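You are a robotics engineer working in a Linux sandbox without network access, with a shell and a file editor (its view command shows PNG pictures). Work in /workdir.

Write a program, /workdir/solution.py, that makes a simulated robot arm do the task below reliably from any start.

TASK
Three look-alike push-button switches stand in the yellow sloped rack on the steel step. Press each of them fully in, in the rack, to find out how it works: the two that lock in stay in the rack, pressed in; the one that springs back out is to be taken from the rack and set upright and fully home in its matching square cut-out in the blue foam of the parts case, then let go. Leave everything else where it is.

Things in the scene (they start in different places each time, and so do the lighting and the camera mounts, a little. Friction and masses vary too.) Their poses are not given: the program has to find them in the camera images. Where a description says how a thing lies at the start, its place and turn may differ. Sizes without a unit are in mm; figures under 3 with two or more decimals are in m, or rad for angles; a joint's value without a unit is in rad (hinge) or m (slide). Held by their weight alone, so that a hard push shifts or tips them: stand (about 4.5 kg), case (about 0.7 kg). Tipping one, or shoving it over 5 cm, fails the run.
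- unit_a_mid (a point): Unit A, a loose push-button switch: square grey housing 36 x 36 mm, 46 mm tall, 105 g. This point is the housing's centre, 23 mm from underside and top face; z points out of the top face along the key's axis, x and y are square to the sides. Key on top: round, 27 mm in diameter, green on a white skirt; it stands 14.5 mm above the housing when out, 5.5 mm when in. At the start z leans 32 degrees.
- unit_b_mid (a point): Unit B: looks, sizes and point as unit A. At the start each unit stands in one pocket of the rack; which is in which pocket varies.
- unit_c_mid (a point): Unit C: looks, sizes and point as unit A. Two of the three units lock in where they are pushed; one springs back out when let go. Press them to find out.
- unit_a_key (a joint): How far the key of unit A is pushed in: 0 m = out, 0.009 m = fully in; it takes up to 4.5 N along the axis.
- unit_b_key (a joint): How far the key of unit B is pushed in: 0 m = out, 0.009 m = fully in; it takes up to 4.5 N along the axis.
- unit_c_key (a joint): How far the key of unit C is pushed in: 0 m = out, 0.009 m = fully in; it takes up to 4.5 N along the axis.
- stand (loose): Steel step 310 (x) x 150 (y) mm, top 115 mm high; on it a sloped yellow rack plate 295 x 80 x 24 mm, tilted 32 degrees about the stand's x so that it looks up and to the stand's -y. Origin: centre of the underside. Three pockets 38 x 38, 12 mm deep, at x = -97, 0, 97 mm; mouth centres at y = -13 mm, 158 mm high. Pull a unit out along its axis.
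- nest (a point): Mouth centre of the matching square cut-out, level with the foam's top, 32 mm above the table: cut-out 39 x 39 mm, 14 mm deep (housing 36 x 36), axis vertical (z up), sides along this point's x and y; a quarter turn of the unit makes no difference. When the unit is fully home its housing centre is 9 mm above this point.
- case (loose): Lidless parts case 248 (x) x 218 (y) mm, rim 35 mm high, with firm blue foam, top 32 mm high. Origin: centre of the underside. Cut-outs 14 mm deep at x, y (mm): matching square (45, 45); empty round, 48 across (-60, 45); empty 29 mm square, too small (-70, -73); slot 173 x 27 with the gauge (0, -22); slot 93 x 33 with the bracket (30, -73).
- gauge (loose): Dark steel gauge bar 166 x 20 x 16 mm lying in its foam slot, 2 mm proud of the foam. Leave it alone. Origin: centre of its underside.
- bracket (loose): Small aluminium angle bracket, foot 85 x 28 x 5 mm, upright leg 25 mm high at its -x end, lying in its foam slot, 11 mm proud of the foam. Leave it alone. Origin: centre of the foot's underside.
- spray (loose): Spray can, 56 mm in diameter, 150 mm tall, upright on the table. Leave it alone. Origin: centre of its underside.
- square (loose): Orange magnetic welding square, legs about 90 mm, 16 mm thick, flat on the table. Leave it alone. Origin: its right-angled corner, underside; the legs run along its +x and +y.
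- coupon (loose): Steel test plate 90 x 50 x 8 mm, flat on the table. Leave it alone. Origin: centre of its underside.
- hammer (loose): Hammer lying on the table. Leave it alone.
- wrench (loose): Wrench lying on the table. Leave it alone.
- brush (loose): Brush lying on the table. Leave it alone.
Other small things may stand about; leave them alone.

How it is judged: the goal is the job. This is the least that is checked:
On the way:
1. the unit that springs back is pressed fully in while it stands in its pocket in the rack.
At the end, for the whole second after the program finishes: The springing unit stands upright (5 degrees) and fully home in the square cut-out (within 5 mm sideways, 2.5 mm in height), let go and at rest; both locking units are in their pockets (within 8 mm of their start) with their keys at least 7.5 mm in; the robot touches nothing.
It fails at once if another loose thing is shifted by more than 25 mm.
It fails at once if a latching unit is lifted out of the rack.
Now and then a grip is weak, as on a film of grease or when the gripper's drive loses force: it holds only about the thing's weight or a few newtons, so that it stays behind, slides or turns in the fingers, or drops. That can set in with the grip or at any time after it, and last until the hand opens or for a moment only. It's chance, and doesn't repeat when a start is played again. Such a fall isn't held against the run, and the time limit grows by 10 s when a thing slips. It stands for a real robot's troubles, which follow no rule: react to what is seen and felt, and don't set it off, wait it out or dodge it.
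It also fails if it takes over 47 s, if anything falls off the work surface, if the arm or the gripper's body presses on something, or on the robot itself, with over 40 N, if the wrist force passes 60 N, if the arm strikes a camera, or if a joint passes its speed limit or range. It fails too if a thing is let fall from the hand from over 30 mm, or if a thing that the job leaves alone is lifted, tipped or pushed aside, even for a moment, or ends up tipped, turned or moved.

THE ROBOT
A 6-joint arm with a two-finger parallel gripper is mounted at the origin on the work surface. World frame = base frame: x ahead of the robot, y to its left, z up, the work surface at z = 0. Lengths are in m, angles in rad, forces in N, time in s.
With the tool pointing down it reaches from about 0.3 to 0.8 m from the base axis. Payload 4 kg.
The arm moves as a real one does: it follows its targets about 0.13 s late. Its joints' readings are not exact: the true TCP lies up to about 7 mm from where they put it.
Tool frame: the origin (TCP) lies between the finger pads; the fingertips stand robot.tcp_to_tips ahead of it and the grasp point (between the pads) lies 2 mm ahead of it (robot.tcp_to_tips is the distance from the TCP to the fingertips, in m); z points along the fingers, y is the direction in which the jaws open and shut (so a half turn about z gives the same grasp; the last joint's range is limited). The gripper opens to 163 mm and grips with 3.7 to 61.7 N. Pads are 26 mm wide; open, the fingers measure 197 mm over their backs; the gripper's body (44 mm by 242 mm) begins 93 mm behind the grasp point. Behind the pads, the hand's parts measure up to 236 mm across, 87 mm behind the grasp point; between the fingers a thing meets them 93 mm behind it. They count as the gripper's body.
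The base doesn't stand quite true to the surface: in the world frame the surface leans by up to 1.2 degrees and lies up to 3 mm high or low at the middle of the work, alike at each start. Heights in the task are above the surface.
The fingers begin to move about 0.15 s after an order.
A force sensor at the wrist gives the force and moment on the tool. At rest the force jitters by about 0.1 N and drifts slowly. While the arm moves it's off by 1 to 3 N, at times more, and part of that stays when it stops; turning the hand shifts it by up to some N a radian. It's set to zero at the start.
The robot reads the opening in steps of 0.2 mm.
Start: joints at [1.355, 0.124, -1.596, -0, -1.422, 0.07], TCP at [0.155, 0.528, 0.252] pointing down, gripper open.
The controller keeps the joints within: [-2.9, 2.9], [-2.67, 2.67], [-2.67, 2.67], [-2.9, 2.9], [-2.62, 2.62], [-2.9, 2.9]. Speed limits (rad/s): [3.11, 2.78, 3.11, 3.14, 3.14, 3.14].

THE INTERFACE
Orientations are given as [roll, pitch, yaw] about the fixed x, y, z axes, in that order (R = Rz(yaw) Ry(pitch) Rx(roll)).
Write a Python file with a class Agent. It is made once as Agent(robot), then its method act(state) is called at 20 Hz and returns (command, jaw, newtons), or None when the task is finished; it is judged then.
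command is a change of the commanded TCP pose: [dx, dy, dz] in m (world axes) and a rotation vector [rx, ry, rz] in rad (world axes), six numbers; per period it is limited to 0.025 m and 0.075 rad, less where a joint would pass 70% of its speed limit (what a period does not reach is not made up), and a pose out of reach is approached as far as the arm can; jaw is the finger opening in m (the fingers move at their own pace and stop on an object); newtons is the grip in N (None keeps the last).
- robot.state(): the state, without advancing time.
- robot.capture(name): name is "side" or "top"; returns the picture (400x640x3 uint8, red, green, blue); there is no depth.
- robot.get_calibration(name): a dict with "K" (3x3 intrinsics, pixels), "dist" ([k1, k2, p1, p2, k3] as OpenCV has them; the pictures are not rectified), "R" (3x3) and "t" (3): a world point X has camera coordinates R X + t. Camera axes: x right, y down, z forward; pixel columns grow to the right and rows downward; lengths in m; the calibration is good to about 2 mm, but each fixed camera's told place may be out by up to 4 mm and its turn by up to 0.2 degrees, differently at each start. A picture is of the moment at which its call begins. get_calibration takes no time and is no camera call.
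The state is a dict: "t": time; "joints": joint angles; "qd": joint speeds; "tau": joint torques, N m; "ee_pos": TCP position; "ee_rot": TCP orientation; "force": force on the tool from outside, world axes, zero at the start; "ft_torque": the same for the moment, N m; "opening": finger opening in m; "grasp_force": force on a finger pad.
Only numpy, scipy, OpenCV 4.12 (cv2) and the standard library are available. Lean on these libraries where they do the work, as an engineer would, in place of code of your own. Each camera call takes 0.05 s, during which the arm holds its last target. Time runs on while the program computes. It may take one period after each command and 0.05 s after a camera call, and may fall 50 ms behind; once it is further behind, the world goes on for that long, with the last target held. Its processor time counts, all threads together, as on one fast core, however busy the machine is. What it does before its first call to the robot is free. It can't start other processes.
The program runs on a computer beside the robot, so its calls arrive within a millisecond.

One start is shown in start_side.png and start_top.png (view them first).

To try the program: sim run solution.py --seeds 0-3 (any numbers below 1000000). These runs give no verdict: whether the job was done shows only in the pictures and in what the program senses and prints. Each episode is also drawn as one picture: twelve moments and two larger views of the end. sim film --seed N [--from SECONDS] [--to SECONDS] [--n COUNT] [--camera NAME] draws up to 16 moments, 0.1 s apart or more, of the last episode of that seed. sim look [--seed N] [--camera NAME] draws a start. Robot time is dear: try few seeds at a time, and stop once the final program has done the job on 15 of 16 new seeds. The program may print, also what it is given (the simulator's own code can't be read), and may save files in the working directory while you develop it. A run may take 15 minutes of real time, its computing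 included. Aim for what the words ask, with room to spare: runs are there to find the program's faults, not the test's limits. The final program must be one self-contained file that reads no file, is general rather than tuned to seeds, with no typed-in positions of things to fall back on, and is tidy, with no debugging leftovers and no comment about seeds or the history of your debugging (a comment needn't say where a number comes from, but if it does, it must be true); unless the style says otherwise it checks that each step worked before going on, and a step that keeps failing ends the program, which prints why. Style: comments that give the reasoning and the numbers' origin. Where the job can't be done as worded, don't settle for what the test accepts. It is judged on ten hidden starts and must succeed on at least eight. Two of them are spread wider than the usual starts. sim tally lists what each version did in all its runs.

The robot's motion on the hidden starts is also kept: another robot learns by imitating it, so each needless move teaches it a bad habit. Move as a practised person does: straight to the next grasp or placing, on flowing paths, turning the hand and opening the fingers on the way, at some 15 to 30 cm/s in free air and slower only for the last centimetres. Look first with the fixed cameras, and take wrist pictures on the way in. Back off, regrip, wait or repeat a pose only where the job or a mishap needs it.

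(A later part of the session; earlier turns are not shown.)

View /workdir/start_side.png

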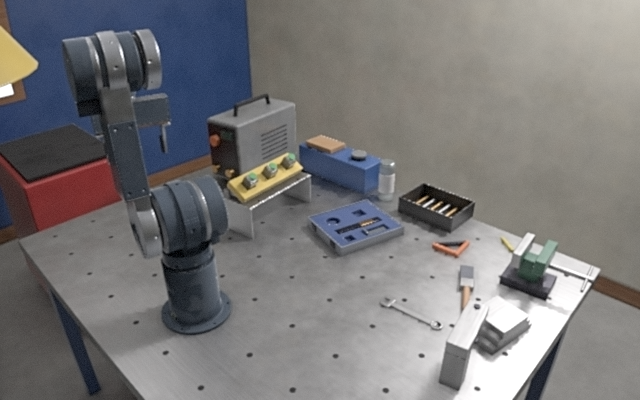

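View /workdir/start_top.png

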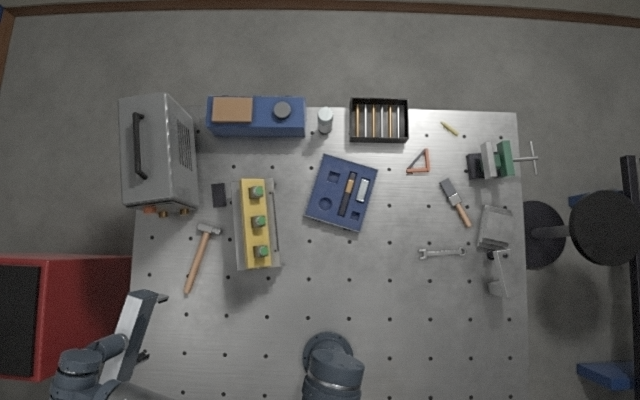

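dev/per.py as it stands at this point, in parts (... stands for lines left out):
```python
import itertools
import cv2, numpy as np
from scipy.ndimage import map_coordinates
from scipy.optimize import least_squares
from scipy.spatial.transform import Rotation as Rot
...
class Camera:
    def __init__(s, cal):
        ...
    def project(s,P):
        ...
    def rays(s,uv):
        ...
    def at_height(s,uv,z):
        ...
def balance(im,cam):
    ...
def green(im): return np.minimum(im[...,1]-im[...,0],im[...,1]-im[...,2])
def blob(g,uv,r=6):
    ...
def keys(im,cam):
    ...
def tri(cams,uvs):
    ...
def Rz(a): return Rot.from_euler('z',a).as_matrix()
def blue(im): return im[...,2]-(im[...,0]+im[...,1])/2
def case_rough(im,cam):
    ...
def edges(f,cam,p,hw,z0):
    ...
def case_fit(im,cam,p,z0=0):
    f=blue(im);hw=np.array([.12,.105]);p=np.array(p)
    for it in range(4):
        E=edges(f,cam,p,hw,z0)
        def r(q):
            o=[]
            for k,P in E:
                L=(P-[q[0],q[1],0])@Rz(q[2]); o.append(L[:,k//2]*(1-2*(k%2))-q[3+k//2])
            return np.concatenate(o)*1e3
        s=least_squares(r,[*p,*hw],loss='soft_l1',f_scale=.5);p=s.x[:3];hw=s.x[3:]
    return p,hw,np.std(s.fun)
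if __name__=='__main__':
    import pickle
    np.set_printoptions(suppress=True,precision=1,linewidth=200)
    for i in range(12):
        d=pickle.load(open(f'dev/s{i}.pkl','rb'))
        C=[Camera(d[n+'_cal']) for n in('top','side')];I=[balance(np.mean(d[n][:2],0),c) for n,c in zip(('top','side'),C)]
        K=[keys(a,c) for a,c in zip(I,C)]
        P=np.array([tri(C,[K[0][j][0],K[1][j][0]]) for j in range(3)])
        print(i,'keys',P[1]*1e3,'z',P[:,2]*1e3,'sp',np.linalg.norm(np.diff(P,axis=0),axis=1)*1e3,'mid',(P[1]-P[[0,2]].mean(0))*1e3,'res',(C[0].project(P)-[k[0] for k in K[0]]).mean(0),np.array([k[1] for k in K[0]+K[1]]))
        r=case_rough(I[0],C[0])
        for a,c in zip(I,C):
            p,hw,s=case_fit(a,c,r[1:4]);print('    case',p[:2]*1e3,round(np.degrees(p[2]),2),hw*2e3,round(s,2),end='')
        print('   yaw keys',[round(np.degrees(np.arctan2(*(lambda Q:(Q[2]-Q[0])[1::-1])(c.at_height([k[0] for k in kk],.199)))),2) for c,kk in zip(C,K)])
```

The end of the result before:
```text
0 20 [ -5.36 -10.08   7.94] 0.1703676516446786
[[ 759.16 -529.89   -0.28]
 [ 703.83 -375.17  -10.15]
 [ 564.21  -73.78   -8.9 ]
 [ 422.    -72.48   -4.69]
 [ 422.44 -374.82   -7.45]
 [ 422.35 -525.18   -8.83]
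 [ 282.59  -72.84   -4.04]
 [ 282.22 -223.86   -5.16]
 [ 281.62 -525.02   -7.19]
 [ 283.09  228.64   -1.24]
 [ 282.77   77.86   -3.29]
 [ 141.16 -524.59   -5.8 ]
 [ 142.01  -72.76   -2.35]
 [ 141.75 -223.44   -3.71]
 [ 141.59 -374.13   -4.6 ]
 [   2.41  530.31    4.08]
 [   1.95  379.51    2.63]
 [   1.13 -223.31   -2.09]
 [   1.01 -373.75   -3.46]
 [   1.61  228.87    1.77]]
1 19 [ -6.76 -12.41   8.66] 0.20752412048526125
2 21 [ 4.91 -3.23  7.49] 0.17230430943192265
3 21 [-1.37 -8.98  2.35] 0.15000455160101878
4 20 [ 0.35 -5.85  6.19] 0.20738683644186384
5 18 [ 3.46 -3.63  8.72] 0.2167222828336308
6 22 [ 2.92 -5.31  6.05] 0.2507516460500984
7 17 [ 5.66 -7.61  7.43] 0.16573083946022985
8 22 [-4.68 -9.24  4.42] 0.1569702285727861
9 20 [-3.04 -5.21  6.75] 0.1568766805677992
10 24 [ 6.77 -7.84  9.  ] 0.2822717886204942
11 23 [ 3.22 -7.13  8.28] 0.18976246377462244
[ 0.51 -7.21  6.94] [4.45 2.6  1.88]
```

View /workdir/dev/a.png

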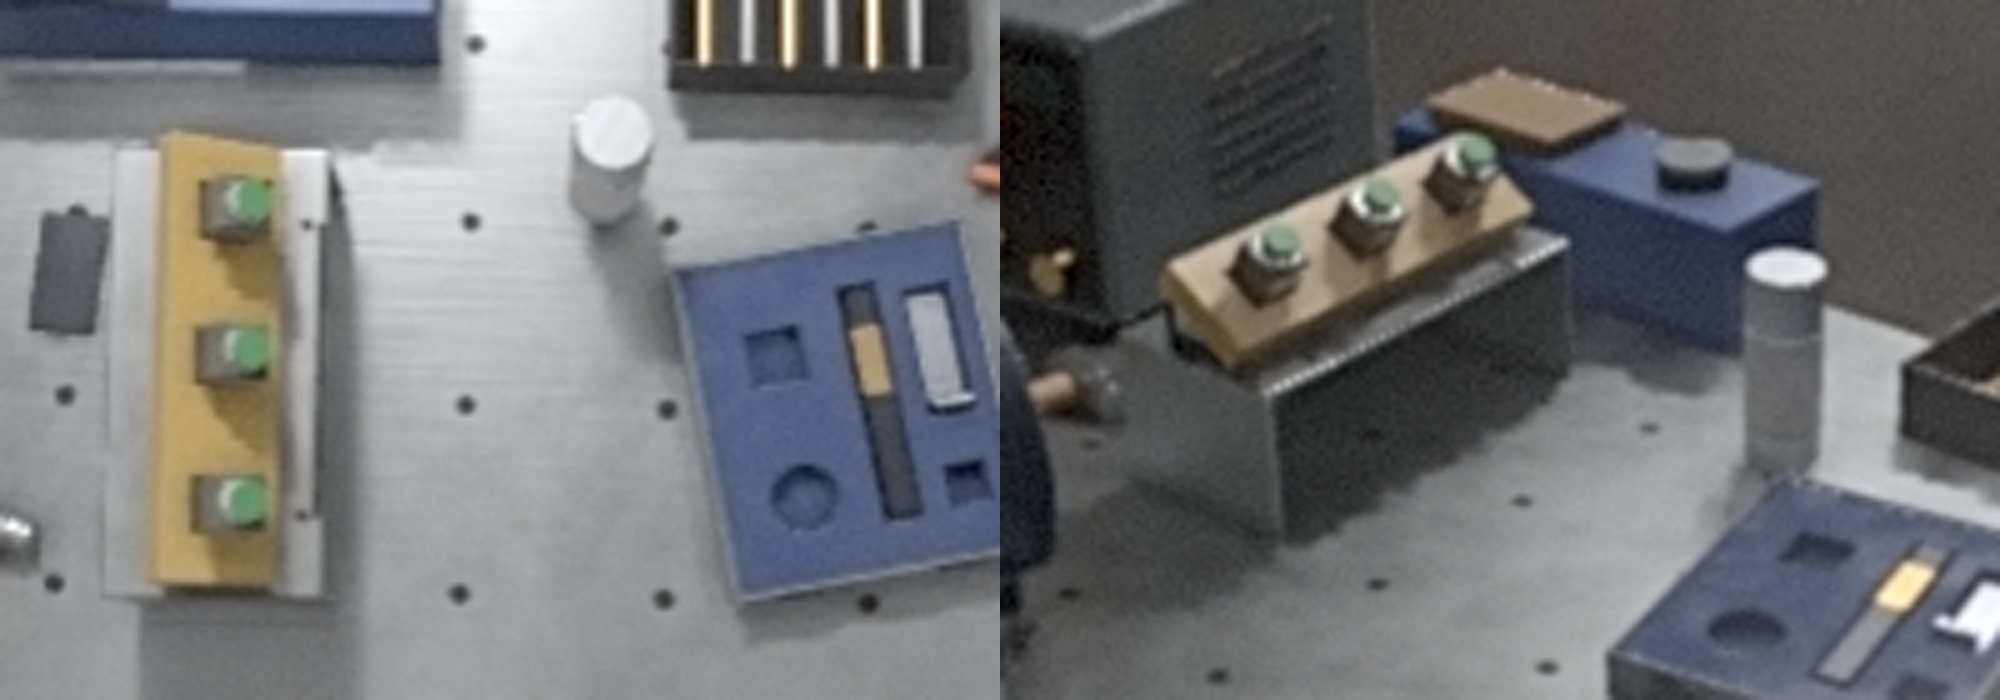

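```bash
cd /workdir; python3 - <<'E'
src=open('dev/per.py').read().split("if __name__")[0]
open('dev/explore.py','w').write(src+'''
import pickle
def zs(p): return .0005-.0072*(p[0]-.5)+.0069*p[1]
def unit(v): return v/np.linalg.norm(v)
class Agent:
    def __init__(s,robot):
        s.r=robot; s.log=[]; s.pics=[]; s.tag=''
        s.cal={n:robot.get_calibration(n) for n in('top','side')}
        s.st=robot.state(); s.p=s.st['ee_pos'].copy(); s.R=Rot.from_euler('xyz',s.st['ee_rot']); s.jaw=.163; s.N=20
        s.g=s.run()
    def act(s,st):
        s.st=st
        s.log.append(dict(st,cp=s.p.copy(),cR=s.R.as_matrix(),tag=s.tag,jaw=s.jaw))
        try: p,R=next(s.g)
        except StopIteration:
            pickle.dump(dict(log=s.log,pics=s.pics,cal=s.cal,info=s.info),open('/workdir/dev/ex.pkl','wb')); return None
        c=np.r_[p-s.p,(R*s.R.inv()).as_rotvec()]; s.p=p; s.R=R
        return c,s.jaw,s.N
    def snap(s):
        for n in('top','side'):
            st=s.r.state(); s.pics.append((s.tag,n,st,s.r.capture(n)))
    def move(s,p,R,T):
        p0,R0=s.p,s.R; w=(R*R0.inv()).as_rotvec(); n=int(T*20)
        for i in range(1,n+1):
            u=i/n;u=u**3*(10-15*u+6*u*u)
            yield p0+(p-p0)*u,Rot.from_rotvec(w*u)*R0
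    def wait(s,n):
        for i in range(n): yield s.p,s.R
    def guard(s,d,v,F,L):
        f0=s.st['force']
        for i in range(int(L/v*20)):
            if -(s.st['force']-f0)@d>F: break
            yield s.p+d*v/20,s.R
    def run(s):
        s.tag='start';s.snap()
        c=Camera(s.cal['top']); im=balance(s.pics[0][3].astype(float),c)
        P=c.at_height([k[0] for k in keys(im,c)],.200)
        r=case_rough(im,c); cp,_,_=case_fit(im,c,r[1:4])
        ex=unit(P[2]-P[0]); ey=np.cross([0,0,1],ex); ax=np.array([0,0,np.cos(np.radians(32))])-ey*np.sin(np.radians(32))
        R=Rot.from_matrix(np.c_[np.cross(ex,-ax),ex,-ax]); s.info=dict(P=P,cp=cp,ax=ax)
        s.jaw=0; s.tag='go'
        yield from s.move(np.array([.3,.35,.32]),s.R,1.5); yield from s.wait(5); s.snap()
        out=[]
        for k in range(3):
            s.tag='to%d'%k
            yield from s.move(P[k]+ax*.034,R,1.5 if k==0 else .8); yield from s.wait(6); s.snap()
            s.tag='press%d'%k
            yield from s.guard(-ax,.015,8,.045); yield from s.wait(8); s.snap()
            s.tag='back%d'%k; b=s.p
            yield from s.move(b+ax*.006,R,.4); yield from s.wait(6); f=s.st['force']@ax
            yield from s.move(P[k]+ax*.034,R,.5); yield from s.wait(4); out.append(f-s.st['force']@ax)
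        print(out); k=int(np.argmax(out))
        s.tag='pre'; s.jaw=.066
        yield from s.move(P[k]+ax*.034,R,1); yield from s.wait(4); s.snap()
        s.tag='down'
        yield from s.move(P[k]-ax*.024,R,1); yield from s.wait(6); s.snap()
        s.tag='close'; s.N=5; s.jaw=0.0
        for i in range(30):
            f=s.st['force']@ex
            if i==0:f0=f
            yield s.p+ex*np.clip(f-f0,-5,5)*.0001,s.R
        s.N=30; yield from s.wait(8); s.snap()
        s.tag='lift'
        yield from s.move(s.p+ax*.04,R,1); yield from s.wait(6); s.snap()
        N=np.array([cp[0],cp[1],.032])+Rz(cp[2])@[.045,.045,0]
        Rn=Rot.from_matrix(Rz(cp[2])@np.array([[0,1,0],[1,0,0],[0,0,-1.]]))
        s.tag='carry'
        yield from s.move(N+[0,0,.2],R,1.5); yield from s.wait(6); s.snap()
        s.tag='over'
        yield from s.move(N+[0,0,.08],Rn,1.5); yield from s.wait(6); s.snap()
        s.tag='hover'
        yield from s.move(N+[0,0,.05],Rn,.8); yield from s.wait(6); s.snap()
        s.tag='ins'
        yield from s.guard(np.array([0,0,-1.]),.01,5,.04); yield from s.wait(8); s.snap()
''')
E
sim run dev/explore.py --seeds 2; cp dev/ex.pkl dev/ex2.pkl; ls pics
```

```text
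seed 2: ran (32.6 s)
  peaks (forces smoothed over 0.04 s; joint_speed as a share of its limit): {'wrist_N': 25.24, 'joint_speed': 0.68}
  printed:
    [np.float64(0.29380015239536506), np.float64(11.632217030035397), np.float64(7.671820614944429)]
seed 2 drawn, picture: /workdir/pics/film_13_2.png
1 run
film_13_2.png
look_1.png
```

View /workdir/pics/film_13_2.png

```bash
cd /workdir; cat > dev/show.py <<'E'
import sys; sys.path.insert(0,'dev')
from per import *
import pickle
np.set_printoptions(suppress=True,precision=1,linewidth=200)
d=pickle.load(open(sys.argv[1],'rb'))
for l in d['log']:
    R=l['cR']; Rm=Rot.from_euler('xyz',l['ee_rot'])
    if l['tag'] in sys.argv[2].split(','):
        o=d['info']['P'][1]
        print('%.2f'%l['t'],l['tag'],'c',R.T@(l['cp']-o)*1e3,'m',R.T@(l['ee_pos']-o)*1e3,'F',R.T@l['force'],'M',R.T@l['ft_torque']*100,'op %.1f %.1f'%(l['opening']*1e3,l['grasp_force']))
E
python3 dev/show.py dev/ex2.pkl to0,press0,back0,to1,press1,back1
cat > dev/pics.py <<'E'
import sys; sys.path.insert(0,'dev')
from per import *
import pickle
d=pickle.load(open(sys.argv[1],'rb'))
for n in('top','side'):
    c=Camera(d['cal'][n]);o=[]
    for tag,m,st,im in d['pics']:
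        if m!=n: continue
        x,y=c.project(st['ee_pos'])[0].astype(int)+100; y-=15 if n=='side' else 0
        im=cv2.copyMakeBorder(im,100,100,100,100,0)
        t=cv2.resize(im[y-60:y+60,x-60:x+60,::-1],None,fx=4,fy=4,interpolation=cv2.INTER_CUBIC)
        cv2.putText(t,tag,(5,20),0,.7,(0,0,255),2);o.append(t)
    o=o[:16]
    while len(o)%4:o.append(o[0]*0)
    cv2.imwrite(f'dev/p_{n}.png',np.vstack([np.hstack(o[i:i+4]) for i in range(0,len(o),4)]))
E
python3 dev/pics.py dev/ex2.pkl
```

View /workdir/dev/p_top.png

View /workdir/dev/p_side.png

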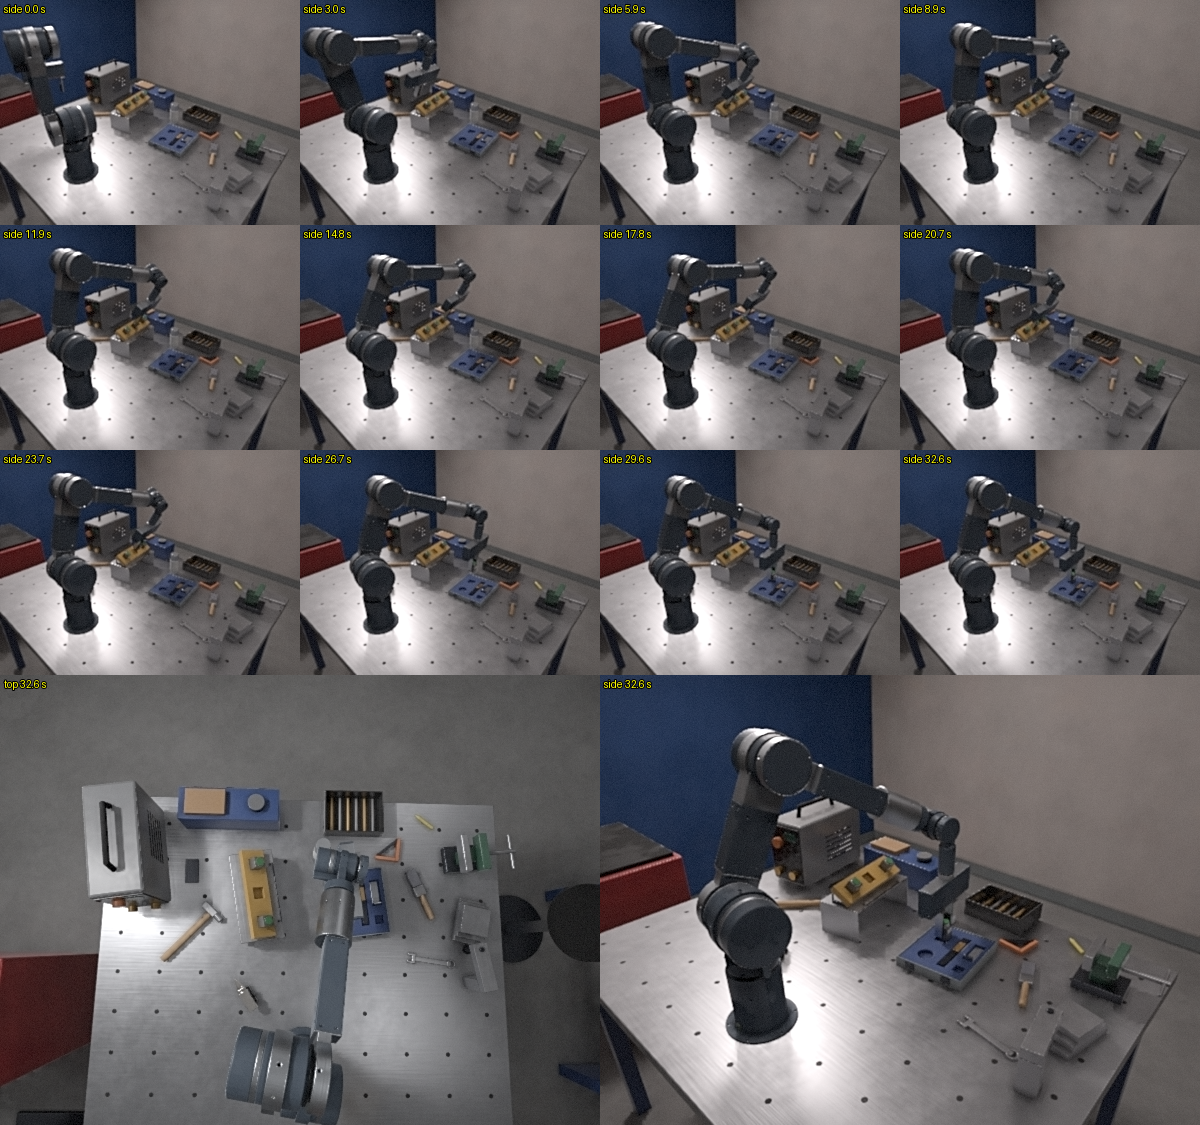

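```text
2.00 to0 c [ 135.9 -312.7 -120.2] m [ 136.  -313.3 -120.2] F [ 0.  -0.4  0.3] M [ 0.  -0.2 -0.6] op 0.5 0.0
2.05 to0 c [ 136.  -312.1 -119.7] m [ 136.6 -313.2 -120.2] F [-0.1 -0.  -0. ] M [ 0.8  2.9 -0.4] op 0.5 0.0
2.10 to0 c [ 136.  -310.4 -118.5] m [ 137.8 -312.7 -119.6] F [-0.  -0.1  0.2] M [ 2.2  0.9 -0.2] op 0.5 0.0
2.15 to0 c [ 136.1 -307.5 -116.3] m [ 139.6 -311.4 -118.5] F [-0.  -0.6  0.6] M [2.4 2.6 1.3] op 0.5 0.0
2.20 to0 c [ 136.1 -302.9 -113. ] m [ 142.2 -308.9 -117.1] F [ 0.8 -0.7  0.1] M [2.  1.1 0.9] op 0.5 0.0
2.25 to0 c [ 135.9 -296.7 -108.6] m [ 145.9 -305.4 -114.1] F [ 0.1 -1.2 -0.6] M [ 2.7  5.9 -0.6] op 0.5 0.0
2.30 to0 c [ 135.4 -288.8 -103. ] m [ 149.  -300.6 -109.5] F [ 1.1  0.5 -0.3] M [4.  3.5 0.4] op 0.5 0.0
2.35 to0 c [ 134.4 -279.2  -96.4] m [ 151.4 -294.3 -103.5] F [ 1.7 -0.7 -0.3] M [4.5 3.  1.1] op 0.5 0.0
2.40 to0 c [ 132.6 -268.1  -89. ] m [ 153.3 -286.4  -96.5] F [ 1.  -2.6 -0.3] M [4.1 1.8 0.7] op 0.5 0.0
2.45 to0 c [ 129.9 -255.6  -81.1] m [ 154.3 -276.9  -88.7] F [ 0.3 -1.5  0.2] M [ 4.2  0.4 -0.1] op 0.5 0.0
2.50 to0 c [ 126.  -242.1  -72.8] m [ 154.2 -265.8  -80.5] F [ 0.4 -0.6 -0.1] M [ 3.1 -1.   0.3] op 0.5 0.0
2.55 to0 c [ 120.9 -227.9  -64.6] m [ 152.6 -253.5  -72. ] F [ 0.1 -1.9 -1.5] M [ 2.2 -6.1  0.7] op 0.5 0.0
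2.60 to0 c [ 114.4 -213.2  -56.8] m [ 149.4 -240.3  -63.6] F [ 1.2 -0.  -0.4] M [ 1.5 -7.1  0. ] op 0.5 0.0
2.65 to0 c [ 106.6 -198.6  -49.6] m [ 144.4 -226.5  -55.5] F [ 0.8 -0.4  1.4] M [  1.  -10.2  -0.5] op 0.5 0.0
2.70 to0 c [  97.6 -184.3  -43.3] m [ 137.7 -212.3  -48.2] F [-0.3 -1.2  0.7] M [  0.3 -13.8   0.2] op 0.5 0.0
2.75 to0 c [  87.7 -170.7  -38.1] m [ 129.4 -198.2  -41.8] F [ 0.9 -0.6  2.8] M [  0.5 -18.9  -0.8] op 0.5 0.0
2.80 to0 c [  77.2 -157.9  -34.1] m [ 119.7 -184.4  -36.8] F [-1.3 -1.4  2.9] M [  1.2 -20.    1. ] op 0.5 0.0
2.85 to0 c [  66.3 -146.4  -31.2] m [ 109.  -171.3  -33.3] F [ 1.1 -1.5  0.6] M [ -1.4 -25.4   0.6] op 0.5 0.0
2.90 to0 c [  55.5 -136.   -29.5] m [  96.9 -159.   -30.1] F [ 1.6 -2.2  1.8] M [  1.3 -28.6   1.1] op 0.5 0.0
2.95 to0 c [  45.1 -127.1  -28.7] m [  84.  -147.7  -27.4] F [-0.7 -0.1 -0.7] M [ -2.8 -32.5   0.4] op 0.5 0.0
3.00 to0 c [  35.3 -119.5  -28.8] m [  71.  -138.3  -25.9] F [-1.1  0.7 -0.6] M [  0.2 -37.3   0.8] op 0.5 0.0
3.05 to0 c [  26.6 -113.2  -29.3] m [  58.5 -129.8  -25.6] F [-2.4  0.3 -1.3] M [ -1.  -40.    0.2] op 0.5 0.0
3.10 to0 c [  19.  -108.2  -30.2] m [  46.7 -122.2  -26.2] F [-0.4  1.   1.1] M [ -0.9 -41.6  -0.8] op 0.5 0.0
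3.15 to0 c [  12.7 -104.2  -31.3] m [  35.9 -115.7  -27.3] F [-1.   1.2 -1.4] M [ -2.4 -46.4   1.8] op 0.5 0.0
3.20 to0 c [   7.7 -101.3  -32.2] m [  26.3 -110.4  -28.6] F [-1.1 -0.6 -0.9] M [ -2.1 -46.8  -0.5] op 0.5 0.0
3.25 to0 c [  4.1 -99.3 -33. ] m [  18.  -106.2  -29.9] F [-0.9 -0.5 -0.1] M [ -3.3 -48.5   1.3] op 0.5 0.0
3.30 to0 c [  1.7 -98.  -33.6] m [  11.2 -102.9  -31.1] F [-2.   0.7 -1.1] M [ -2.7 -50.3   0.5] op 0.5 0.0
3.35 to0 c [  0.4 -97.3 -34. ] m [   6.  -100.5  -32.2] F [-1.3  1.1 -1.3] M [ -2.7 -49.    0.8] op 0.5 0.0
3.40 to0 c [ -0.1 -97.  -34.1] m [  2.3 -98.9 -33. ] F [-0.7  0.4 -0.3] M [ -0.9 -49.1   0.7] op 0.5 0.0
3.45 to0 c [ -0.2 -97.  -34.1] m [  0.2 -97.9 -33.6] F [-0.2  0.2  0.2] M [ -1.2 -48.9  -0.8] op 0.5 0.0
3.50 to0 c [ -0.2 -97.  -34.1] m [ -0.4 -97.4 -34. ] F [-0.2  0.2  0. ] M [ -0.7 -46.6  -0.4] op 0.5 0.0
3.55 to0 c [ -0.2 -97.  -34.1] m [ -0.1 -97.3 -34.4] F [ 0.1  0.4 -0.2] M [  1.  -43.4  -0.4] op 0.5 0.0
3.60 to0 c [ -0.2 -97.  -34.1] m [  0.3 -97.3 -34.5] F [ 0.2  0.  -0.2] M [  0.6 -42.8  -0.6] op 0.5 0.0
3.65 to0 c [ -0.2 -97.  -34.1] m [  0.5 -97.3 -34.5] F [-0.2  0.1 -0.1] M [  1.  -44.2  -0.7] op 0.5 0.0
3.70 to0 c [ -0.2 -97.  -34.1] m [  0.6 -97.2 -34.6] F [-0.1  0.1 -0.1] M [  0.6 -44.6  -0.5] op 0.5 0.0
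3.75 to0 c [ -0.2 -97.  -34.1] m [  0.7 -97.2 -34.7] F [ 0.2  0.  -0.1] M [  1.4 -43.9  -0. ] op 0.5 0.0
3.90 press0 c [ -0.2 -97.  -33.4] m [  1.  -96.8 -35.1] F [ 0.2  0.1 -0.1] M [  1.3 -43.9   1.2] op 0.5 0.0
3.95 press0 c [ -0.2 -97.  -32.6] m [  1.  -96.8 -35.1] F [ 0.2  0.2 -0. ] M [  1.3 -43.4   0.2] op 0.5 0.0
4.00 press0 c [ -0.2 -97.  -31.9] m [  1.  -96.8 -35.1] F [0.2 0.2 0.1] M [  1.2 -44.2   1.4] op 0.5 0.0
4.05 press0 c [ -0.2 -97.  -31.1] m [  1.1 -96.8 -35.1] F [-0.1  0.3 -0.1] M [ -0.2 -42.7  -0.3] op 0.5 0.0
4.10 press0 c [ -0.2 -97.  -30.4] m [  1.  -96.6 -35. ] F [-0.1 -0.1 -0.2] M [  1.7 -43.6   2. ] op 0.5 0.0
4.15 press0 c [ -0.2 -97.  -29.6] m [  0.9 -96.  -34.6] F [ 0.3 -0.3 -0.2] M [  0.5 -42.3  -0.3] op 0.5 0.0
4.20 press0 c [ -0.2 -97.  -28.9] m [  0.8 -95.5 -34. ] F [ 0.3  0.  -0.3] M [  0.1 -44.6   0.3] op 0.5 0.0
4.25 press0 c [ -0.2 -97.  -28.1] m [  0.8 -95.5 -32.9] F [ 0.3  0.4 -0.1] M [ -0.1 -44.7  -0.4] op 0.5 0.0
4.30 press0 c [ -0.2 -97.  -27.4] m [  0.7 -95.8 -31.6] F [0.1 0.6 0.1] M [  1.6 -43.5  -1. ] op 0.5 0.0
4.35 press0 c [ -0.2 -97.  -26.6] m [  0.6 -96.2 -30.2] F [-0.1 -0.1  0.5] M [  1.3 -42.9  -0.8] op 0.5 0.0
4.40 press0 c [ -0.2 -97.  -25.9] m [  0.6 -96.5 -28.9] F [-0.1 -0.3  0.3] M [  1.2 -42.9   0.2] op 0.5 0.0
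4.45 press0 c [ -0.2 -97.  -25.1] m [  0.6 -96.6 -27.9] F [0.4 0.4 0.2] M [  1.5 -44.3   0.3] op 0.5 0.0
4.50 press0 c [ -0.2 -97.  -24.4] m [  0.6 -96.7 -26.9] F [ 0.9 -0.1 -0.1] M [  0.9 -44.6  -0.4] op 0.5 0.0
4.55 press0 c [ -0.2 -97.  -23.6] m [  0.7 -96.7 -26.1] F [0.2 0.2 0.2] M [  1.3 -44.   -0.6] op 0.5 0.0
4.60 press0 c [ -0.2 -97.  -22.9] m [  0.7 -96.7 -25.3] F [ 0.3  0.3 -0.2] M [ -0.3 -43.    0.1] op 0.5 0.0
4.65 press0 c [ -0.2 -97.  -22.1] m [  0.7 -96.7 -24.6] F [ 0.   0.3 -0.4] M [ -1.  -43.1  -0.5] op 0.5 0.0
4.70 press0 c [ -0.2 -97.  -21.4] m [  0.7 -96.7 -23.8] F [ 0.1  0.1 -0.6] M [  0.2 -44.7  -0.2] op 0.5 0.0
4.75 press0 c [ -0.2 -97.  -20.6] m [  0.7 -96.7 -23. ] F [ 0.1  0.4 -0.1] M [  0.3 -44.3   1. ] op 0.5 0.0
4.80 press0 c [ -0.2 -97.  -19.9] m [  0.7 -96.7 -22.2] F [0.1 0.5 0.3] M [  1.6 -43.5   0.7] op 0.5 0.0
4.85 press0 c [ -0.2 -97.  -19.1] m [  0.7 -96.7 -21.4] F [0.1 0.4 0.5] M [  1.1 -44.2   1. ] op 0.5 0.0
4.90 press0 c [ -0.2 -97.  -18.4] m [  0.7 -96.7 -20.6] F [-0.1  0.2  0. ] M [  0.7 -43.2   1.5] op 0.5 0.0
4.95 press0 c [ -0.2 -97.  -17.6] m [  0.7 -96.7 -19.9] F [-0.1  0.1  0.3] M [  1.1 -44.6   0.8] op 0.5 0.0
5.00 press0 c [ -0.2 -97.  -16.9] m [  0.7 -96.7 -19.1] F [-0.5 -0.1  0.7] M [  1.1 -44.4   0.9] op 0.5 0.0
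5.05 press0 c [ -0.2 -97.  -16.1] m [  0.7 -96.7 -18.4] F [ 0.1 -0.2  0.3] M [  1.1 -43.5  -0.6] op 0.5 0.0
5.10 press0 c [ -0.2 -97.  -15.4] m [  0.7 -96.7 -17.6] F [-0.3  0.2 -3.2] M [ 14.2 -37.9   0.9] op 0.5 1.7
5.15 press0 c [ -0.2 -97.  -14.6] m [  0.6 -96.7 -17.1] F [ 0.5 -0.7 -3.4] M [ 17.3 -24.8   0. ] op 0.5 1.7
5.20 press0 c [ -0.2 -97.  -13.9] m [  0.7 -96.7 -16.4] F [-0.1 -0.8 -3. ] M [ 28.5 -39.8   1.2] op 0.5 1.7
5.25 press0 c [ -0.2 -97.  -13.1] m [  0.7 -96.7 -15.7] F [ 0.5 -0.7 -3.5] M [ 30.  -38.2  -0.6] op 0.5 1.7
5.30 press0 c [ -0.2 -97.  -12.4] m [  0.7 -96.7 -14.9] F [ 0.3 -1.  -2.9] M [ 28.3 -35.2   0.4] op 0.5 1.7
5.35 press0 c [ -0.2 -97.  -11.6] m [  0.7 -96.7 -14. ] F [ 0.5 -0.7 -3.1] M [ 24.7 -30.9  -0.1] op 0.5 1.7
5.40 press0 c [ -0.2 -97.  -10.9] m [  0.7 -96.7 -13.2] F [ 1.1 -0.9 -3.1] M [ 20.9 -31.4   0.7] op 0.5 1.7
5.45 press0 c [ -0.2 -97.  -10.1] m [  0.7 -96.7 -12.4] F [ 0.6 -0.8 -3.4] M [ 23.4 -28.6   1.1] op 0.5 1.7
5.50 press0 c [ -0.2 -97.   -9.4] m [  0.7 -96.7 -11.6] F [ 0.8 -1.3 -3.3] M [ 22.  -27.4   0.2] op 0.5 1.7
5.55 press0 c [ -0.2 -97.   -8.6] m [  0.7 -96.7 -10.9] F [ 1.  -1.  -3.4] M [ 21.9 -27.1   1.3] op 0.5 1.7
5.60 press0 c [ -0.2 -97.   -7.9] m [  0.7 -96.7 -10.1] F [ 1.5 -0.8 -3.3] M [ 21.7 -23.7   0.6] op 0.5 1.7
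5.65 press0 c [ -0.2 -97.   -7.1] m [  0.7 -96.7  -9.4] F [ 1.1 -0.8 -3. ] M [ 22.3 -23.9   0.3] op 0.5 1.7
5.70 press0 c [ -0.2 -97.   -6.4] m [  0.7 -96.7  -8.7] F [  1.6  -1.8 -12.3] M [60.1 -7.7  2.4] op 0.5 6.6
5.75 press0 c [ -0.2 -97.   -6.4] m [  0.8 -96.7  -8.6] F [  0.1  -3.4 -21.8] M [103.7 -45.    2.3] op 0.5 10.7
5.80 press0 c [ -0.2 -97.   -6.4] m [  0.8 -96.7  -8.5] F [  0.4  -4.6 -23.1] M [130.6 -39.5   1.2] op 0.5 11.5
5.85 press0 c [ -0.2 -97.   -6.4] m [  0.8 -96.7  -8.5] F [  0.5  -5.3 -23.5] M [143.2 -32.5   2.8] op 0.5 11.7
5.90 press0 c [ -0.2 -97.   -6.4] m [  0.8 -96.7  -8.5] F [  0.8  -5.5 -23.5] M [149.9 -31.2   2.1] op 0.5 11.7
5.95 press0 c [ -0.2 -97.   -6.4] m [  0.8 -96.7  -8.5] F [  0.9  -5.8 -23.6] M [152.5 -29.2   2.4] op 0.5 11.8
6.00 press0 c [ -0.2 -97.   -6.4] m [  0.8 -96.7  -8.5] F [  0.8  -5.7 -23.6] M [154.  -30.3   2. ] op 0.5 11.8
6.05 press0 c [ -0.2 -97.   -6.4] m [  0.8 -96.7  -8.5] F [  0.9  -5.9 -23.7] M [153.8 -29.9   1.6] op 0.5 11.8
6.10 press0 c [ -0.2 -97.   -6.4] m [  0.8 -96.7  -8.5] F [  0.9  -5.7 -23.7] M [154.9 -29.8   1.6] op 0.5 11.8
6.25 back0 c [ -0.2 -97.   -6.5] m [  0.8 -96.7  -8.5] F [  0.7  -5.8 -23.7] M [155.2 -28.9   3.3] op 0.5 11.8
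6.30 back0 c [ -0.2 -97.   -7. ] m [  0.8 -96.7  -8.5] F [  0.8  -5.7 -23.6] M [155.4 -30.3   4. ] op 0.5 11.8
6.35 back0 c [ -0.2 -97.   -8. ] m [  0.8 -96.7  -8.5] F [  1.   -5.8 -23.7] M [154.2 -29.8   1.5] op 0.5 11.8
6.40 back0 c [ -0.2 -97.   -9.4] m [  0.8 -96.7  -8.5] F [  0.8  -5.9 -23.7] M [154.9 -29.5  -0.2] op 0.5 11.8
6.45 back0 c [ -0.2 -97.  -10.7] m [  0.8 -96.7  -8.5] F [  0.9  -5.8 -23.8] M [155.  -29.5   1.3] op 0.5 11.8
6.50 back0 c [ -0.2 -97.  -11.7] m [  0.8 -96.7  -8.5] F [ -0.4  -3.  -21.7] M [ 91.8 -52.8  -0.8] op 0.5 10.8
6.55 back0 c [ -0.2 -97.  -12.3] m [  0.9 -96.8  -8.6] F [ -2.1  -0.6 -15.9] M [ 38.4 -89.4  -2.3] op 0.5 8.0
6.60 back0 c [ -0.2 -97.  -12.4] m [  0.9 -96.8  -8.7] F [-2.7  0.2 -8.5] M [  2.7 -96.2  -2.9] op 0.5 4.2
6.65 back0 c [ -0.2 -97.  -12.4] m [  1.  -97.   -8.7] F [-2.4  0.9 -5.6] M [-11.9 -90.7  -1.9] op 0.5 2.9
6.70 back0 c [ -0.2 -97.  -12.4] m [  1.1 -97.1  -8.7] F [-1.3  1.3 -4.6] M [-13.9 -75.1  -2. ] op 0.5 2.5
6.75 back0 c [ -0.2 -97.  -12.4] m [  1.2 -97.3  -8.8] F [-1.6  1.7 -4.2] M [-17.6 -82.2  -2.3] op 0.5 2.2
6.80 back0 c [ -0.2 -97.  -12.4] m [  1.3 -97.8  -8.9] F [0.2 0.9 0.2] M [  2.5 -42.1   1. ] op 0.5 0.0
6.85 back0 c [ -0.2 -97.  -12.4] m [  1.4 -98.   -9.2] F [ 0.   0.3 -0.2] M [  1.3 -45.4  -1.2] op 0.5 0.0
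6.90 back0 c [ -0.2 -97.  -12.4] m [  1.3 -97.8  -9.7] F [ 0.1  0.1 -0.2] M [ -1.4 -43.3   0.6] op 0.5 0.0
6.95 back0 c [ -0.2 -97.  -12.5] m [  1.2 -97.5 -10.2] F [0.  0.3 0.1] M [  1.2 -42.3   0.8] op 0.5 0.0
7.00 back0 c [ -0.2 -97.  -13.6] m [  1.1 -97.3 -10.7] F [-0.   0.6  0.1] M [ -0.8 -44.4   0.2] op 0.5 0.0
7.05 back0 c [ -0.2 -97.  -15.9] m [  1.  -97.2 -11.3] F [0.3 0.2 0.4] M [ -0.8 -43.1   0.4] op 0.5 0.0
7.10 back0 c [ -0.2 -97.  -19.3] m [  0.9 -97.2 -12.4] F [0.3 0.3 0.3] M [  1.3 -44.3  -1. ] op 0.5 0.0
7.15 back0 c [ -0.2 -97.  -23.2] m [  1.  -97.3 -14.3] F [0.1 1.1 0.1] M [  0.5 -44.2  -1.7] op 0.5 0.0
7.20 back0 c [ -0.2 -97.  -27.2] m [  1.1 -97.3 -17.3] F [-0.1  0.5  0.3] M [  1.8 -43.6  -0.1] op 0.5 0.0
7.25 back0 c [ -0.2 -97.  -30.6] m [  1.  -97.1 -21.3] F [-0.  -0.3 -0.4] M [  1.9 -44.6  -1.2] op 0.5 0.0
7.30 back0 c [ -0.2 -97.  -32.8] m [  1.  -96.7 -25.6] F [ 0.3  0.6 -0.8] M [  2.  -44.7   1.1] op 0.5 0.0
7.35 back0 c [ -0.2 -97.  -33.9] m [  1.  -96.3 -29.6] F [ 0.3 -0.8  0.3] M [  1.9 -43.4   1.6] op 0.5 0.0
7.40 back0 c [ -0.2 -97.  -34.1] m [  1.  -95.9 -32.6] F [-0.  0. -0.] M [ -0.2 -44.9  -0. ] op 0.5 0.0
7.45 back0 c [ -0.2 -97.  -34.1] m [  0.9 -95.8 -34.4] F [-0.2  0.3 -0.6] M [ -0.2 -44.    0.7] op 0.5 0.0
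7.50 back0 c [ -0.2 -97.  -34.1] m [  0.8 -95.9 -35. ] F [ 0.   0.3 -0. ] M [  0.7 -45.4   0.3] op 0.5 0.0
7.55 back0 c [ -0.2 -97.  -34.1] m [  0.8 -96.2 -35.1] F [0.  0.3 0.1] M [  1.3 -44.2   0.1] op 0.5 0.0
7.60 back0 c [ -0.2 -97.  -34.1] m [  0.8 -96.3 -35.1] F [0.1 0.1 0.1] M [ -0.6 -43.2  -0.2] op 0.5 0.0
7.65 to1 c [ -0.2 -96.7 -34.1] m [  0.8 -96.4 -35.1] F [-0.1 -0.   0.2] M [ -0.2 -43.8  -0.3] op 0.5 0.0
7.70 to1 c [ -0.2 -95.4 -34.1] m [  0.8 -96.4 -35.1] F [0.1 0.1 0.4] M [  2.  -43.6  -1.2] op 0.5 0.0
7.75 to1 c [ -0.2 -92.2 -34.1] m [  0.8 -96.3 -35.1] F [-0.2 -0.3  0.7] M [  3.4 -44.7  -0.2] op 0.5 0.0
7.80 to1 c [ -0.2 -86.9 -34.1] m [  0.7 -95.5 -35.5] F [ 0.3 -1.   0.1] M [  7.6 -43.    1. ] op 0.5 0.0
7.85 to1 c [ -0.1 -79.5 -34.1] m [  0.5 -93.2 -36.2] F [-1.  -2.  -0.1] M [  7.5 -45.1   0.1] op 0.5 0.0
7.90 to1 c [ -0.1 -70.3 -34.1] m [  0.3 -88.7 -36.9] F [-0.6 -2.6 -0.7] M [  9.2 -42.9   0.9] op 0.5 0.0
7.95 to1 c [ -0.1 -59.7 -34.1] m [  0.1 -82.2 -37.3] F [-0.3 -1.9  0.1] M [  7.1 -44.4   0.3] op 0.5 0.0
8.00 to1 c [ -0.1 -48.5 -34.1] m [ -0.1 -73.9 -37.4] F [ 1.1 -0.8 -1. ] M [  5.6 -44.8   0.1] op 0.5 0.0
8.05 to1 c [ -0.1 -37.2 -34. ] m [ -0.4 -64.2 -37.3] F [ 1.2 -0.4 -0.4] M [  4.3 -45.2  -0.1] op 0.5 0.0
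8.10 to1 c [ -0.  -26.7 -34. ] m [ -0.8 -53.4 -37.1] F [ 1.1  1.4 -2.5] M [  3.4 -43.4  -1. ] op 0.5 0.0
8.15 to1 c [ -0.  -17.5 -34. ] m [ -1.4 -42.2 -36.8] F [-0.7  0.2 -1.4] M [ -0.1 -43.4  -1. ] op 0.5 0.0
8.20 to1 c [ -0. -10. -34.] m [ -2.  -31.2 -36.5] F [-0.4  0.4 -0.9] M [ -2.1 -44.    0.5] op 0.5 0.0
8.25 to1 c [ -0.   -4.7 -34. ] m [ -2.5 -21.3 -36. ] F [0.3 1.2 0.5] M [ -5.4 -43.8  -1.8] op 0.5 0.0
8.30 to1 c [ -0.   -1.6 -34. ] m [ -2.9 -13.2 -35.6] F [0.7 0.6 0.2] M [ -5.1 -44.7   1.3] op 0.5 0.0
8.35 to1 c [ -0.   -0.2 -34. ] m [ -3.2  -7.  -35.2] F [0.3 1.  0.4] M [ -6.1 -44.   -0.6] op 0.5 0.0
8.40 to1 c [ -0.   0. -34.] m [ -3.1  -2.8 -34.8] F [-0.2  1.6  0.2] M [ -5.9 -43.4  -0. ] op 0.5 0.0
8.45 to1 c [ -0.   0. -34.] m [ -2.7  -0.7 -34.5] F [-1.   1.4 -0. ] M [ -4.4 -45.2   0.6] op 0.5 0.0
8.50 to1 c [ -0.   0. -34.] m [ -2.   -0.2 -34.4] F [-0.5  0.4 -0.1] M [  0.7 -42.9   0.3] op 0.5 0.0
8.55 to1 c [ -0.   0. -34.] m [ -1.4  -0.3 -34.3] F [-0.1  0.5  0.5] M [  1.2 -42.7  -0. ] op 0.5 0.0
8.60 to1 c [ -0.   0. -34.] m [ -0.8  -0.2 -34.5] F [-0.5  0.4  0.6] M [ -0.2 -43.8  -0.1] op 0.5 0.0
8.65 to1 c [ -0.   0. -34.] m [ -0.3  -0.2 -34.7] F [-0.3  0.2  0.1] M [  0.6 -43.7  -0.1] op 0.5 0.0
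8.70 to1 c [ -0.   0. -34.] m [  0.1  -0.1 -34.8] F [-0.2  0.3  0.1] M [  1.3 -43.5  -0.4] op 0.5 0.0
8.85 press1 c [ -0.    0.  -33.3] m [  0.6  -0.  -34.8] F [-0.2  0.1  0.1] M [  0.2 -43.7  -1.2] op 0.5 0.0
8.90 press1 c [ -0.    0.  -32.5] m [  0.8  -0.  -34.7] F [-0.1  0.3  0.2] M [  1.1 -45.2   0.5] op 0.5 0.0
8.95 press1 c [ -0.    0.  -31.8] m [  1.   -0.  -34.6] F [-0.3 -0.   0.3] M [  0.  -43.5   1.4] op 0.5 0.0
9.00 press1 c [ -0.   0. -31.] m [  1.4   0.  -34.4] F [-0.  -0.2  0.2] M [  0.9 -43.5   1.8] op 0.5 0.0
9.05 press1 c [ -0.    0.  -30.3] m [  1.8   0.1 -34.1] F [-0.2 -0.  -0.2] M [  1.8 -43.7  -0.5] op 0.5 0.0
9.10 press1 c [ -0.    0.  -29.5] m [  1.9   0.6 -33.8] F [-0.2  0.1 -0.1] M [ -0.  -42.9   0.2] op 0.5 0.0
9.15 press1 c [ -0.    0.  -28.8] m [  2.    0.8 -33.1] F [-0.7  0.5 -0.1] M [  0.6 -43.6   0.8] op 0.5 0.0
9.20 press1 c [ -0.   0. -28.] m [  1.9   0.7 -32.2] F [-0.3  0.6  0.7] M [ -0.8 -43.4   0.2] op 0.5 0.0
9.25 press1 c [ -0.    0.  -27.3] m [  1.8   0.6 -31.2] F [0.1 0.4 0.3] M [  1.5 -43.3   0.8] op 0.5 0.0
9.30 press1 c [ -0.    0.  -26.5] m [  1.7   0.4 -30.2] F [-0.3  0.4 -0. ] M [  1.4 -42.9   0.5] op 0.5 0.0
9.35 press1 c [ -0.    0.  -25.8] m [  1.6   0.3 -29.2] F [ 0.3  0.6 -0.2] M [  2.  -44.2   0.4] op 0.5 0.0
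9.40 press1 c [ -0.   0. -25.] m [  1.4   0.3 -28.2] F [ 0.4  0.2 -0.1] M [ -0.2 -43.1  -0.9] op 0.5 0.0
9.45 press1 c [ -0.    0.  -24.3] m [  1.3   0.3 -27.2] F [0.1 0.4 0.1] M [ -0.2 -43.7  -1.3] op 0.5 0.0
9.50 press1 c [ -0.    0.  -23.5] m [  1.1   0.2 -26.2] F [-0.5  0.   0.1] M [  0.4 -43.8   0.2] op 0.5 0.0
9.55 press1 c [ -0.    0.  -22.8] m [  1.    0.2 -25.3] F [-0.3  0.4  0.3] M [  1.4 -44.2   0.7] op 0.5 0.0
9.60 press1 c [ -0.   0. -22.] m [  0.9   0.2 -24.4] F [-0.7  0.2 -0.2] M [  0.3 -43.7  -0.4] op 0.5 0.0
9.65 press1 c [ -0.    0.  -21.3] m [  0.9   0.2 -23.6] F [-0.3  0.4 -0.5] M [  1.2 -44.6  -0.2] op 0.5 0.0
9.70 press1 c [ -0.    0.  -20.5] m [  0.9   0.2 -22.8] F [-0.3  0.5 -0.4] M [  0.2 -44.8   1.1] op 0.5 0.0
9.75 press1 c [ -0.    0.  -19.8] m [  0.9   0.2 -22.1] F [-0.3  0.4 -0.1] M [  0.5 -44.1  -0.9] op 0.5 0.0
9.80 press1 c [ -0.   0. -19.] m [  0.9   0.2 -21.3] F [-0.3  0.3 -0.1] M [  0.4 -44.3  -0.3] op 0.5 0.0
9.85 press1 c [ -0.    0.  -18.3] m [  0.9   0.2 -20.6] F [0.1 0.2 0.1] M [  0.2 -43.8  -0.9] op 0.5 0.0
9.90 press1 c [ -0.    0.  -17.5] m [  0.9   0.2 -19.8] F [-0.1  0.1 -0.1] M [  1.2 -43.3   0.3] op 0.5 0.0
9.95 press1 c [ -0.    0.  -16.8] m [  0.8   0.2 -19. ] F [-0.3 -0.   0.1] M [ -0.2 -45.4   1. ] op 0.5 0.0
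10.00 press1 c [ -0.   0. -16.] m [  0.8   0.2 -18.3] F [ 0.4 -0.2 -0.2] M [  0.5 -45.5   0.4] op 0.5 0.0
10.05 press1 c [ -0.    0.  -15.3] m [  0.8   0.2 -17.5] F [ 0.4  0.1 -1.8] M [  6.1 -38.5   0.9] op 0.5 0.8
10.10 press1 c [ -0.    0.  -14.5] m [  0.8   0.2 -16.8] F [-0.1 -0.  -1.6] M [  9.2 -39.3  -0.1] op 0.5 0.9
10.15 press1 c [ -0.    0.  -13.8] m [  0.8   0.2 -16.2] F [ 0.1 -0.4 -1.7] M [ 14.3 -38.    0. ] op 0.5 1.0
10.20 press1 c [ -0.   0. -13.] m [  0.9   0.2 -15.5] F [-0.1 -0.9 -2.4] M [ 18.6 -36.   -0.5] op 0.5 1.1
10.25 press1 c [ -0.    0.  -12.3] m [  0.9   0.2 -14.7] F [-0.1 -0.6 -2.8] M [ 19.  -35.4   1.3] op 0.5 1.2
10.30 press1 c [ -0.    0.  -11.5] m [  0.9   0.2 -14. ] F [-0.1 -0.3 -2.5] M [ 20.4 -34.3   0.7] op 0.5 1.3
10.35 press1 c [ -0.    0.  -10.8] m [  0.9   0.2 -13.2] F [ 0.4 -0.6 -2.8] M [ 21.1 -32.   -0.1] op 0.5 1.5
10.40 press1 c [ -0.   0. -10.] m [  0.9   0.2 -12.4] F [ 0.6 -1.  -3. ] M [ 22.6 -28.7   1.3] op 0.5 1.6
10.45 press1 c [-0.   0.  -9.3] m [  0.9   0.2 -11.7] F [ 0.7 -0.8 -3.3] M [ 23.8 -27.    1.4] op 0.5 1.7
10.50 press1 c [-0.   0.  -8.5] m [  0.9   0.2 -10.9] F [ 1.  -0.9 -3.8] M [ 25.6 -25.8   2.1] op 0.5 1.8
10.55 press1 c [-0.   0.  -7.8] m [  0.9   0.2 -10.1] F [ 0.9 -0.7 -3.5] M [ 26.7 -25.2   2.5] op 0.5 2.0
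10.60 press1 c [-0.  0. -7.] m [ 0.9  0.2 -9.4] F [ 1. -1. -4.] M [ 29.4 -23.8   0.7] op 0.5 2.1
10.65 press1 c [-0.   0.  -6.3] m [ 0.9  0.2 -8.6] F [ 0.9 -0.6 -4. ] M [ 29.8 -21.9   0.6] op 0.5 2.2
10.70 press1 c [-0.   0.  -5.5] m [ 0.9  0.2 -8.3] F [  1.4  -2.2 -18.4] M [ 79.4 -22.5   0.4] op 0.5 9.5
10.75 press1 c [-0.   0.  -5.5] m [ 0.9  0.3 -8.3] F [  1.   -4.4 -20.3] M [127.  -28.    3.1] op 0.5 10.3
10.80 press1 c [-0.   0.  -5.5] m [ 1.   0.3 -8.3] F [  0.9  -5.6 -21.8] M [150.7 -32.4   2.2] op 0.5 10.9
10.85 press1 c [-0.   0.  -5.5] m [ 0.9  0.3 -8.2] F [  1.5  -5.7 -23.7] M [156.9 -16.2   3.3] op 0.5 11.8
10.90 press1 c [-0.   0.  -5.5] m [ 0.9  0.3 -8.2] F [  1.9  -5.9 -24.2] M [161.7  -9.4   4.3] op 0.5 12.1
10.95 press1 c [-0.   0.  -5.5] m [ 0.9  0.3 -8.2] F [  1.9  -6.1 -24.3] M [164.1  -9.3   3.6] op 0.5 12.1
11.00 press1 c [-0.   0.  -5.5] m [ 0.9  0.3 -8.2] F [  1.9  -6.1 -24.2] M [166.6  -9.3   4.4] op 0.5 12.2
11.05 press1 c [-0.   0.  -5.5] m [ 0.9  0.3 -8.2] F [  1.9  -6.1 -24.2] M [167.5  -8.7   4.9] op 0.5 12.2
11.10 press1 c [-0.   0.  -5.5] m [ 0.9  0.3 -8.2] F [  1.9  -6.2 -24.2] M [166.6  -9.6   5. ] op 0.5 12.2
11.25 back1 c [-0.   0.  -5.6] m [ 0.9  0.3 -8.2] F [  1.9  -6.2 -24.1] M [167.2  -8.6   3.9] op 0.5 12.2
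11.30 back1 c [-0.   0.  -6.1] m [ 0.9  0.3 -8.2] F [  1.9  -6.2 -24.3] M [167.7  -8.1   4.2] op 0.5 12.2
11.35 back1 c [-0.   0.  -7.2] m [ 0.9  0.3 -8.2] F [  1.9  -6.1 -24.4] M [167.2 -10.5   4.3] op 0.5 12.2
11.40 back1 c [-0.   0.  -8.5] m [ 0.9  0.3 -8.2] F [  1.9  -6.  -24.3] M [167.1  -9.1   5.8] op 0.5 12.2
11.45 back1 c [-0.   0.  -9.8] m [ 0.9  0.3 -8.2] F [  1.7  -6.2 -24.2] M [167.8  -8.2   4.1] op 0.5 12.2
11.50 back1 c [ -0.    0.  -10.9] m [ 0.9  0.2 -8.2] F [  1.1  -4.3 -23.4] M [121.6 -24.4   3.4] op 0.5 11.7
11.55 back1 c [ -0.    0.  -11.4] m [ 1.   0.2 -8.3] F [ -0.2  -1.9 -21.1] M [ 72.8 -53.1   0.6] op 0.5 10.6
11.60 back1 c [ -0.    0.  -11.5] m [ 1.1  0.2 -8.4] F [ -2.7  -1.1 -15.1] M [  45.2 -105.    -2.7] op 0.5 7.6
11.65 back1 c [ -0.    0.  -11.5] m [ 1.1  0.1 -8.5] F [ -3.1  -0.2 -12. ] M [  23.3 -113.    -3.3] op 0.5 6.0
11.70 back1 c [ -0.    0.  -11.5] m [ 1.2  0.1 -8.5] F [ -3.    0.4 -11.3] M [  10.3 -112.6   -2.3] op 0.5 5.7
11.75 back1 c [ -0.    0.  -11.5] m [ 1.2  0.1 -8.5] F [ -3.    0.8 -11.3] M [   5.7 -112.3   -3.5] op 0.5 5.7
11.80 back1 c [ -0.    0.  -11.5] m [ 1.2  0.1 -8.5] F [ -2.9   0.7 -11.2] M [   1.9 -111.6   -3.2] op 0.5 5.7
11.85 back1 c [ -0.    0.  -11.5] m [ 1.2  0.1 -8.5] F [ -3.    1.  -11.3] M [   0.2 -111.8   -2.9] op 0.5 5.7
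11.90 back1 c [ -0.    0.  -11.5] m [ 1.2  0.1 -8.5] F [ -3.    0.9 -11.3] M [  -0.2 -111.8   -3.2] op 0.5 5.7
11.95 back1 c [ -0.    0.  -11.7] m [ 1.2  0.1 -8.5] F [ -2.9   1.  -11.4] M [  -2.1 -110.7   -4.1] op 0.5 5.7
12.00 back1 c [ -0.    0.  -12.8] m [ 1.2  0.1 -8.5] F [ -3.    1.2 -11.1] M [  -3.9 -111.5   -4.6] op 0.5 5.6
12.05 back1 c [ -0.    0.  -15.2] m [ 1.3 -0.  -8.6] F [-2.6  1.4 -7.4] M [ -11.8 -100.5   -2.6] op 0.5 3.7
12.10 back1 c [ -0.    0.  -18.6] m [ 1.4 -0.4 -9. ] F [-1.3  1.4 -3.6] M [-15.8 -75.7  -1.6] op 0.5 2.1
12.15 back1 c [ -0.    0.  -22.8] m [  1.6  -1.  -10.3] F [-0.6  1.6 -2.6] M [-15.7 -61.5  -1.6] op 0.5 1.9
12.20 back1 c [ -0.    0.  -26.9] m [  1.6  -1.2 -12.9] F [-1.5  1.8 -2.8] M [-20.1 -66.8  -2.2] op 0.5 1.4
12.25 back1 c [ -0.    0.  -30.3] m [  1.7  -1.  -16.9] F [-1.8  1.6 -0.9] M [ -8.8 -65.4  -1.7] op 0.5 0.8
12.30 back1 c [ -0.    0.  -32.7] m [  1.8  -0.6 -21.5] F [-0.1  0.4 -0.3] M [  0.8 -44.2  -0.5] op 0.5 0.0
12.35 back1 c [ -0.    0.  -33.8] m [  1.7  -0.  -26.2] F [ 0.4  0.2 -0.5] M [  0.8 -45.2  -0. ] op 0.5 0.0
12.40 back1 c [ -0.   0. -34.] m [  1.6   0.5 -30.1] F [ 1.   0.2 -0.5] M [  0.8 -43.9  -0.1] op 0.5 0.0
12.45 back1 c [ -0.   0. -34.] m [  1.5   0.9 -32.6] F [-0.   0.4 -0.6] M [  1.3 -43.7   1. ] op 0.5 0.0
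12.50 back1 c [ -0.   0. -34.] m [  1.4   0.8 -33.9] F [-0.6  0.2 -0.4] M [  0.8 -43.5  -0.3] op 0.5 0.0
12.55 back1 c [ -0.   0. -34.] m [  1.2   0.6 -34.1] F [-0.5  0.1  0.2] M [  1.  -44.1   0.6] op 0.5 0.0
12.60 back1 c [ -0.   0. -34.] m [  1.1   0.4 -34.2] F [-0.3 -0.1  0.3] M [  1.9 -44.2   1.2] op 0.5 0.0
```

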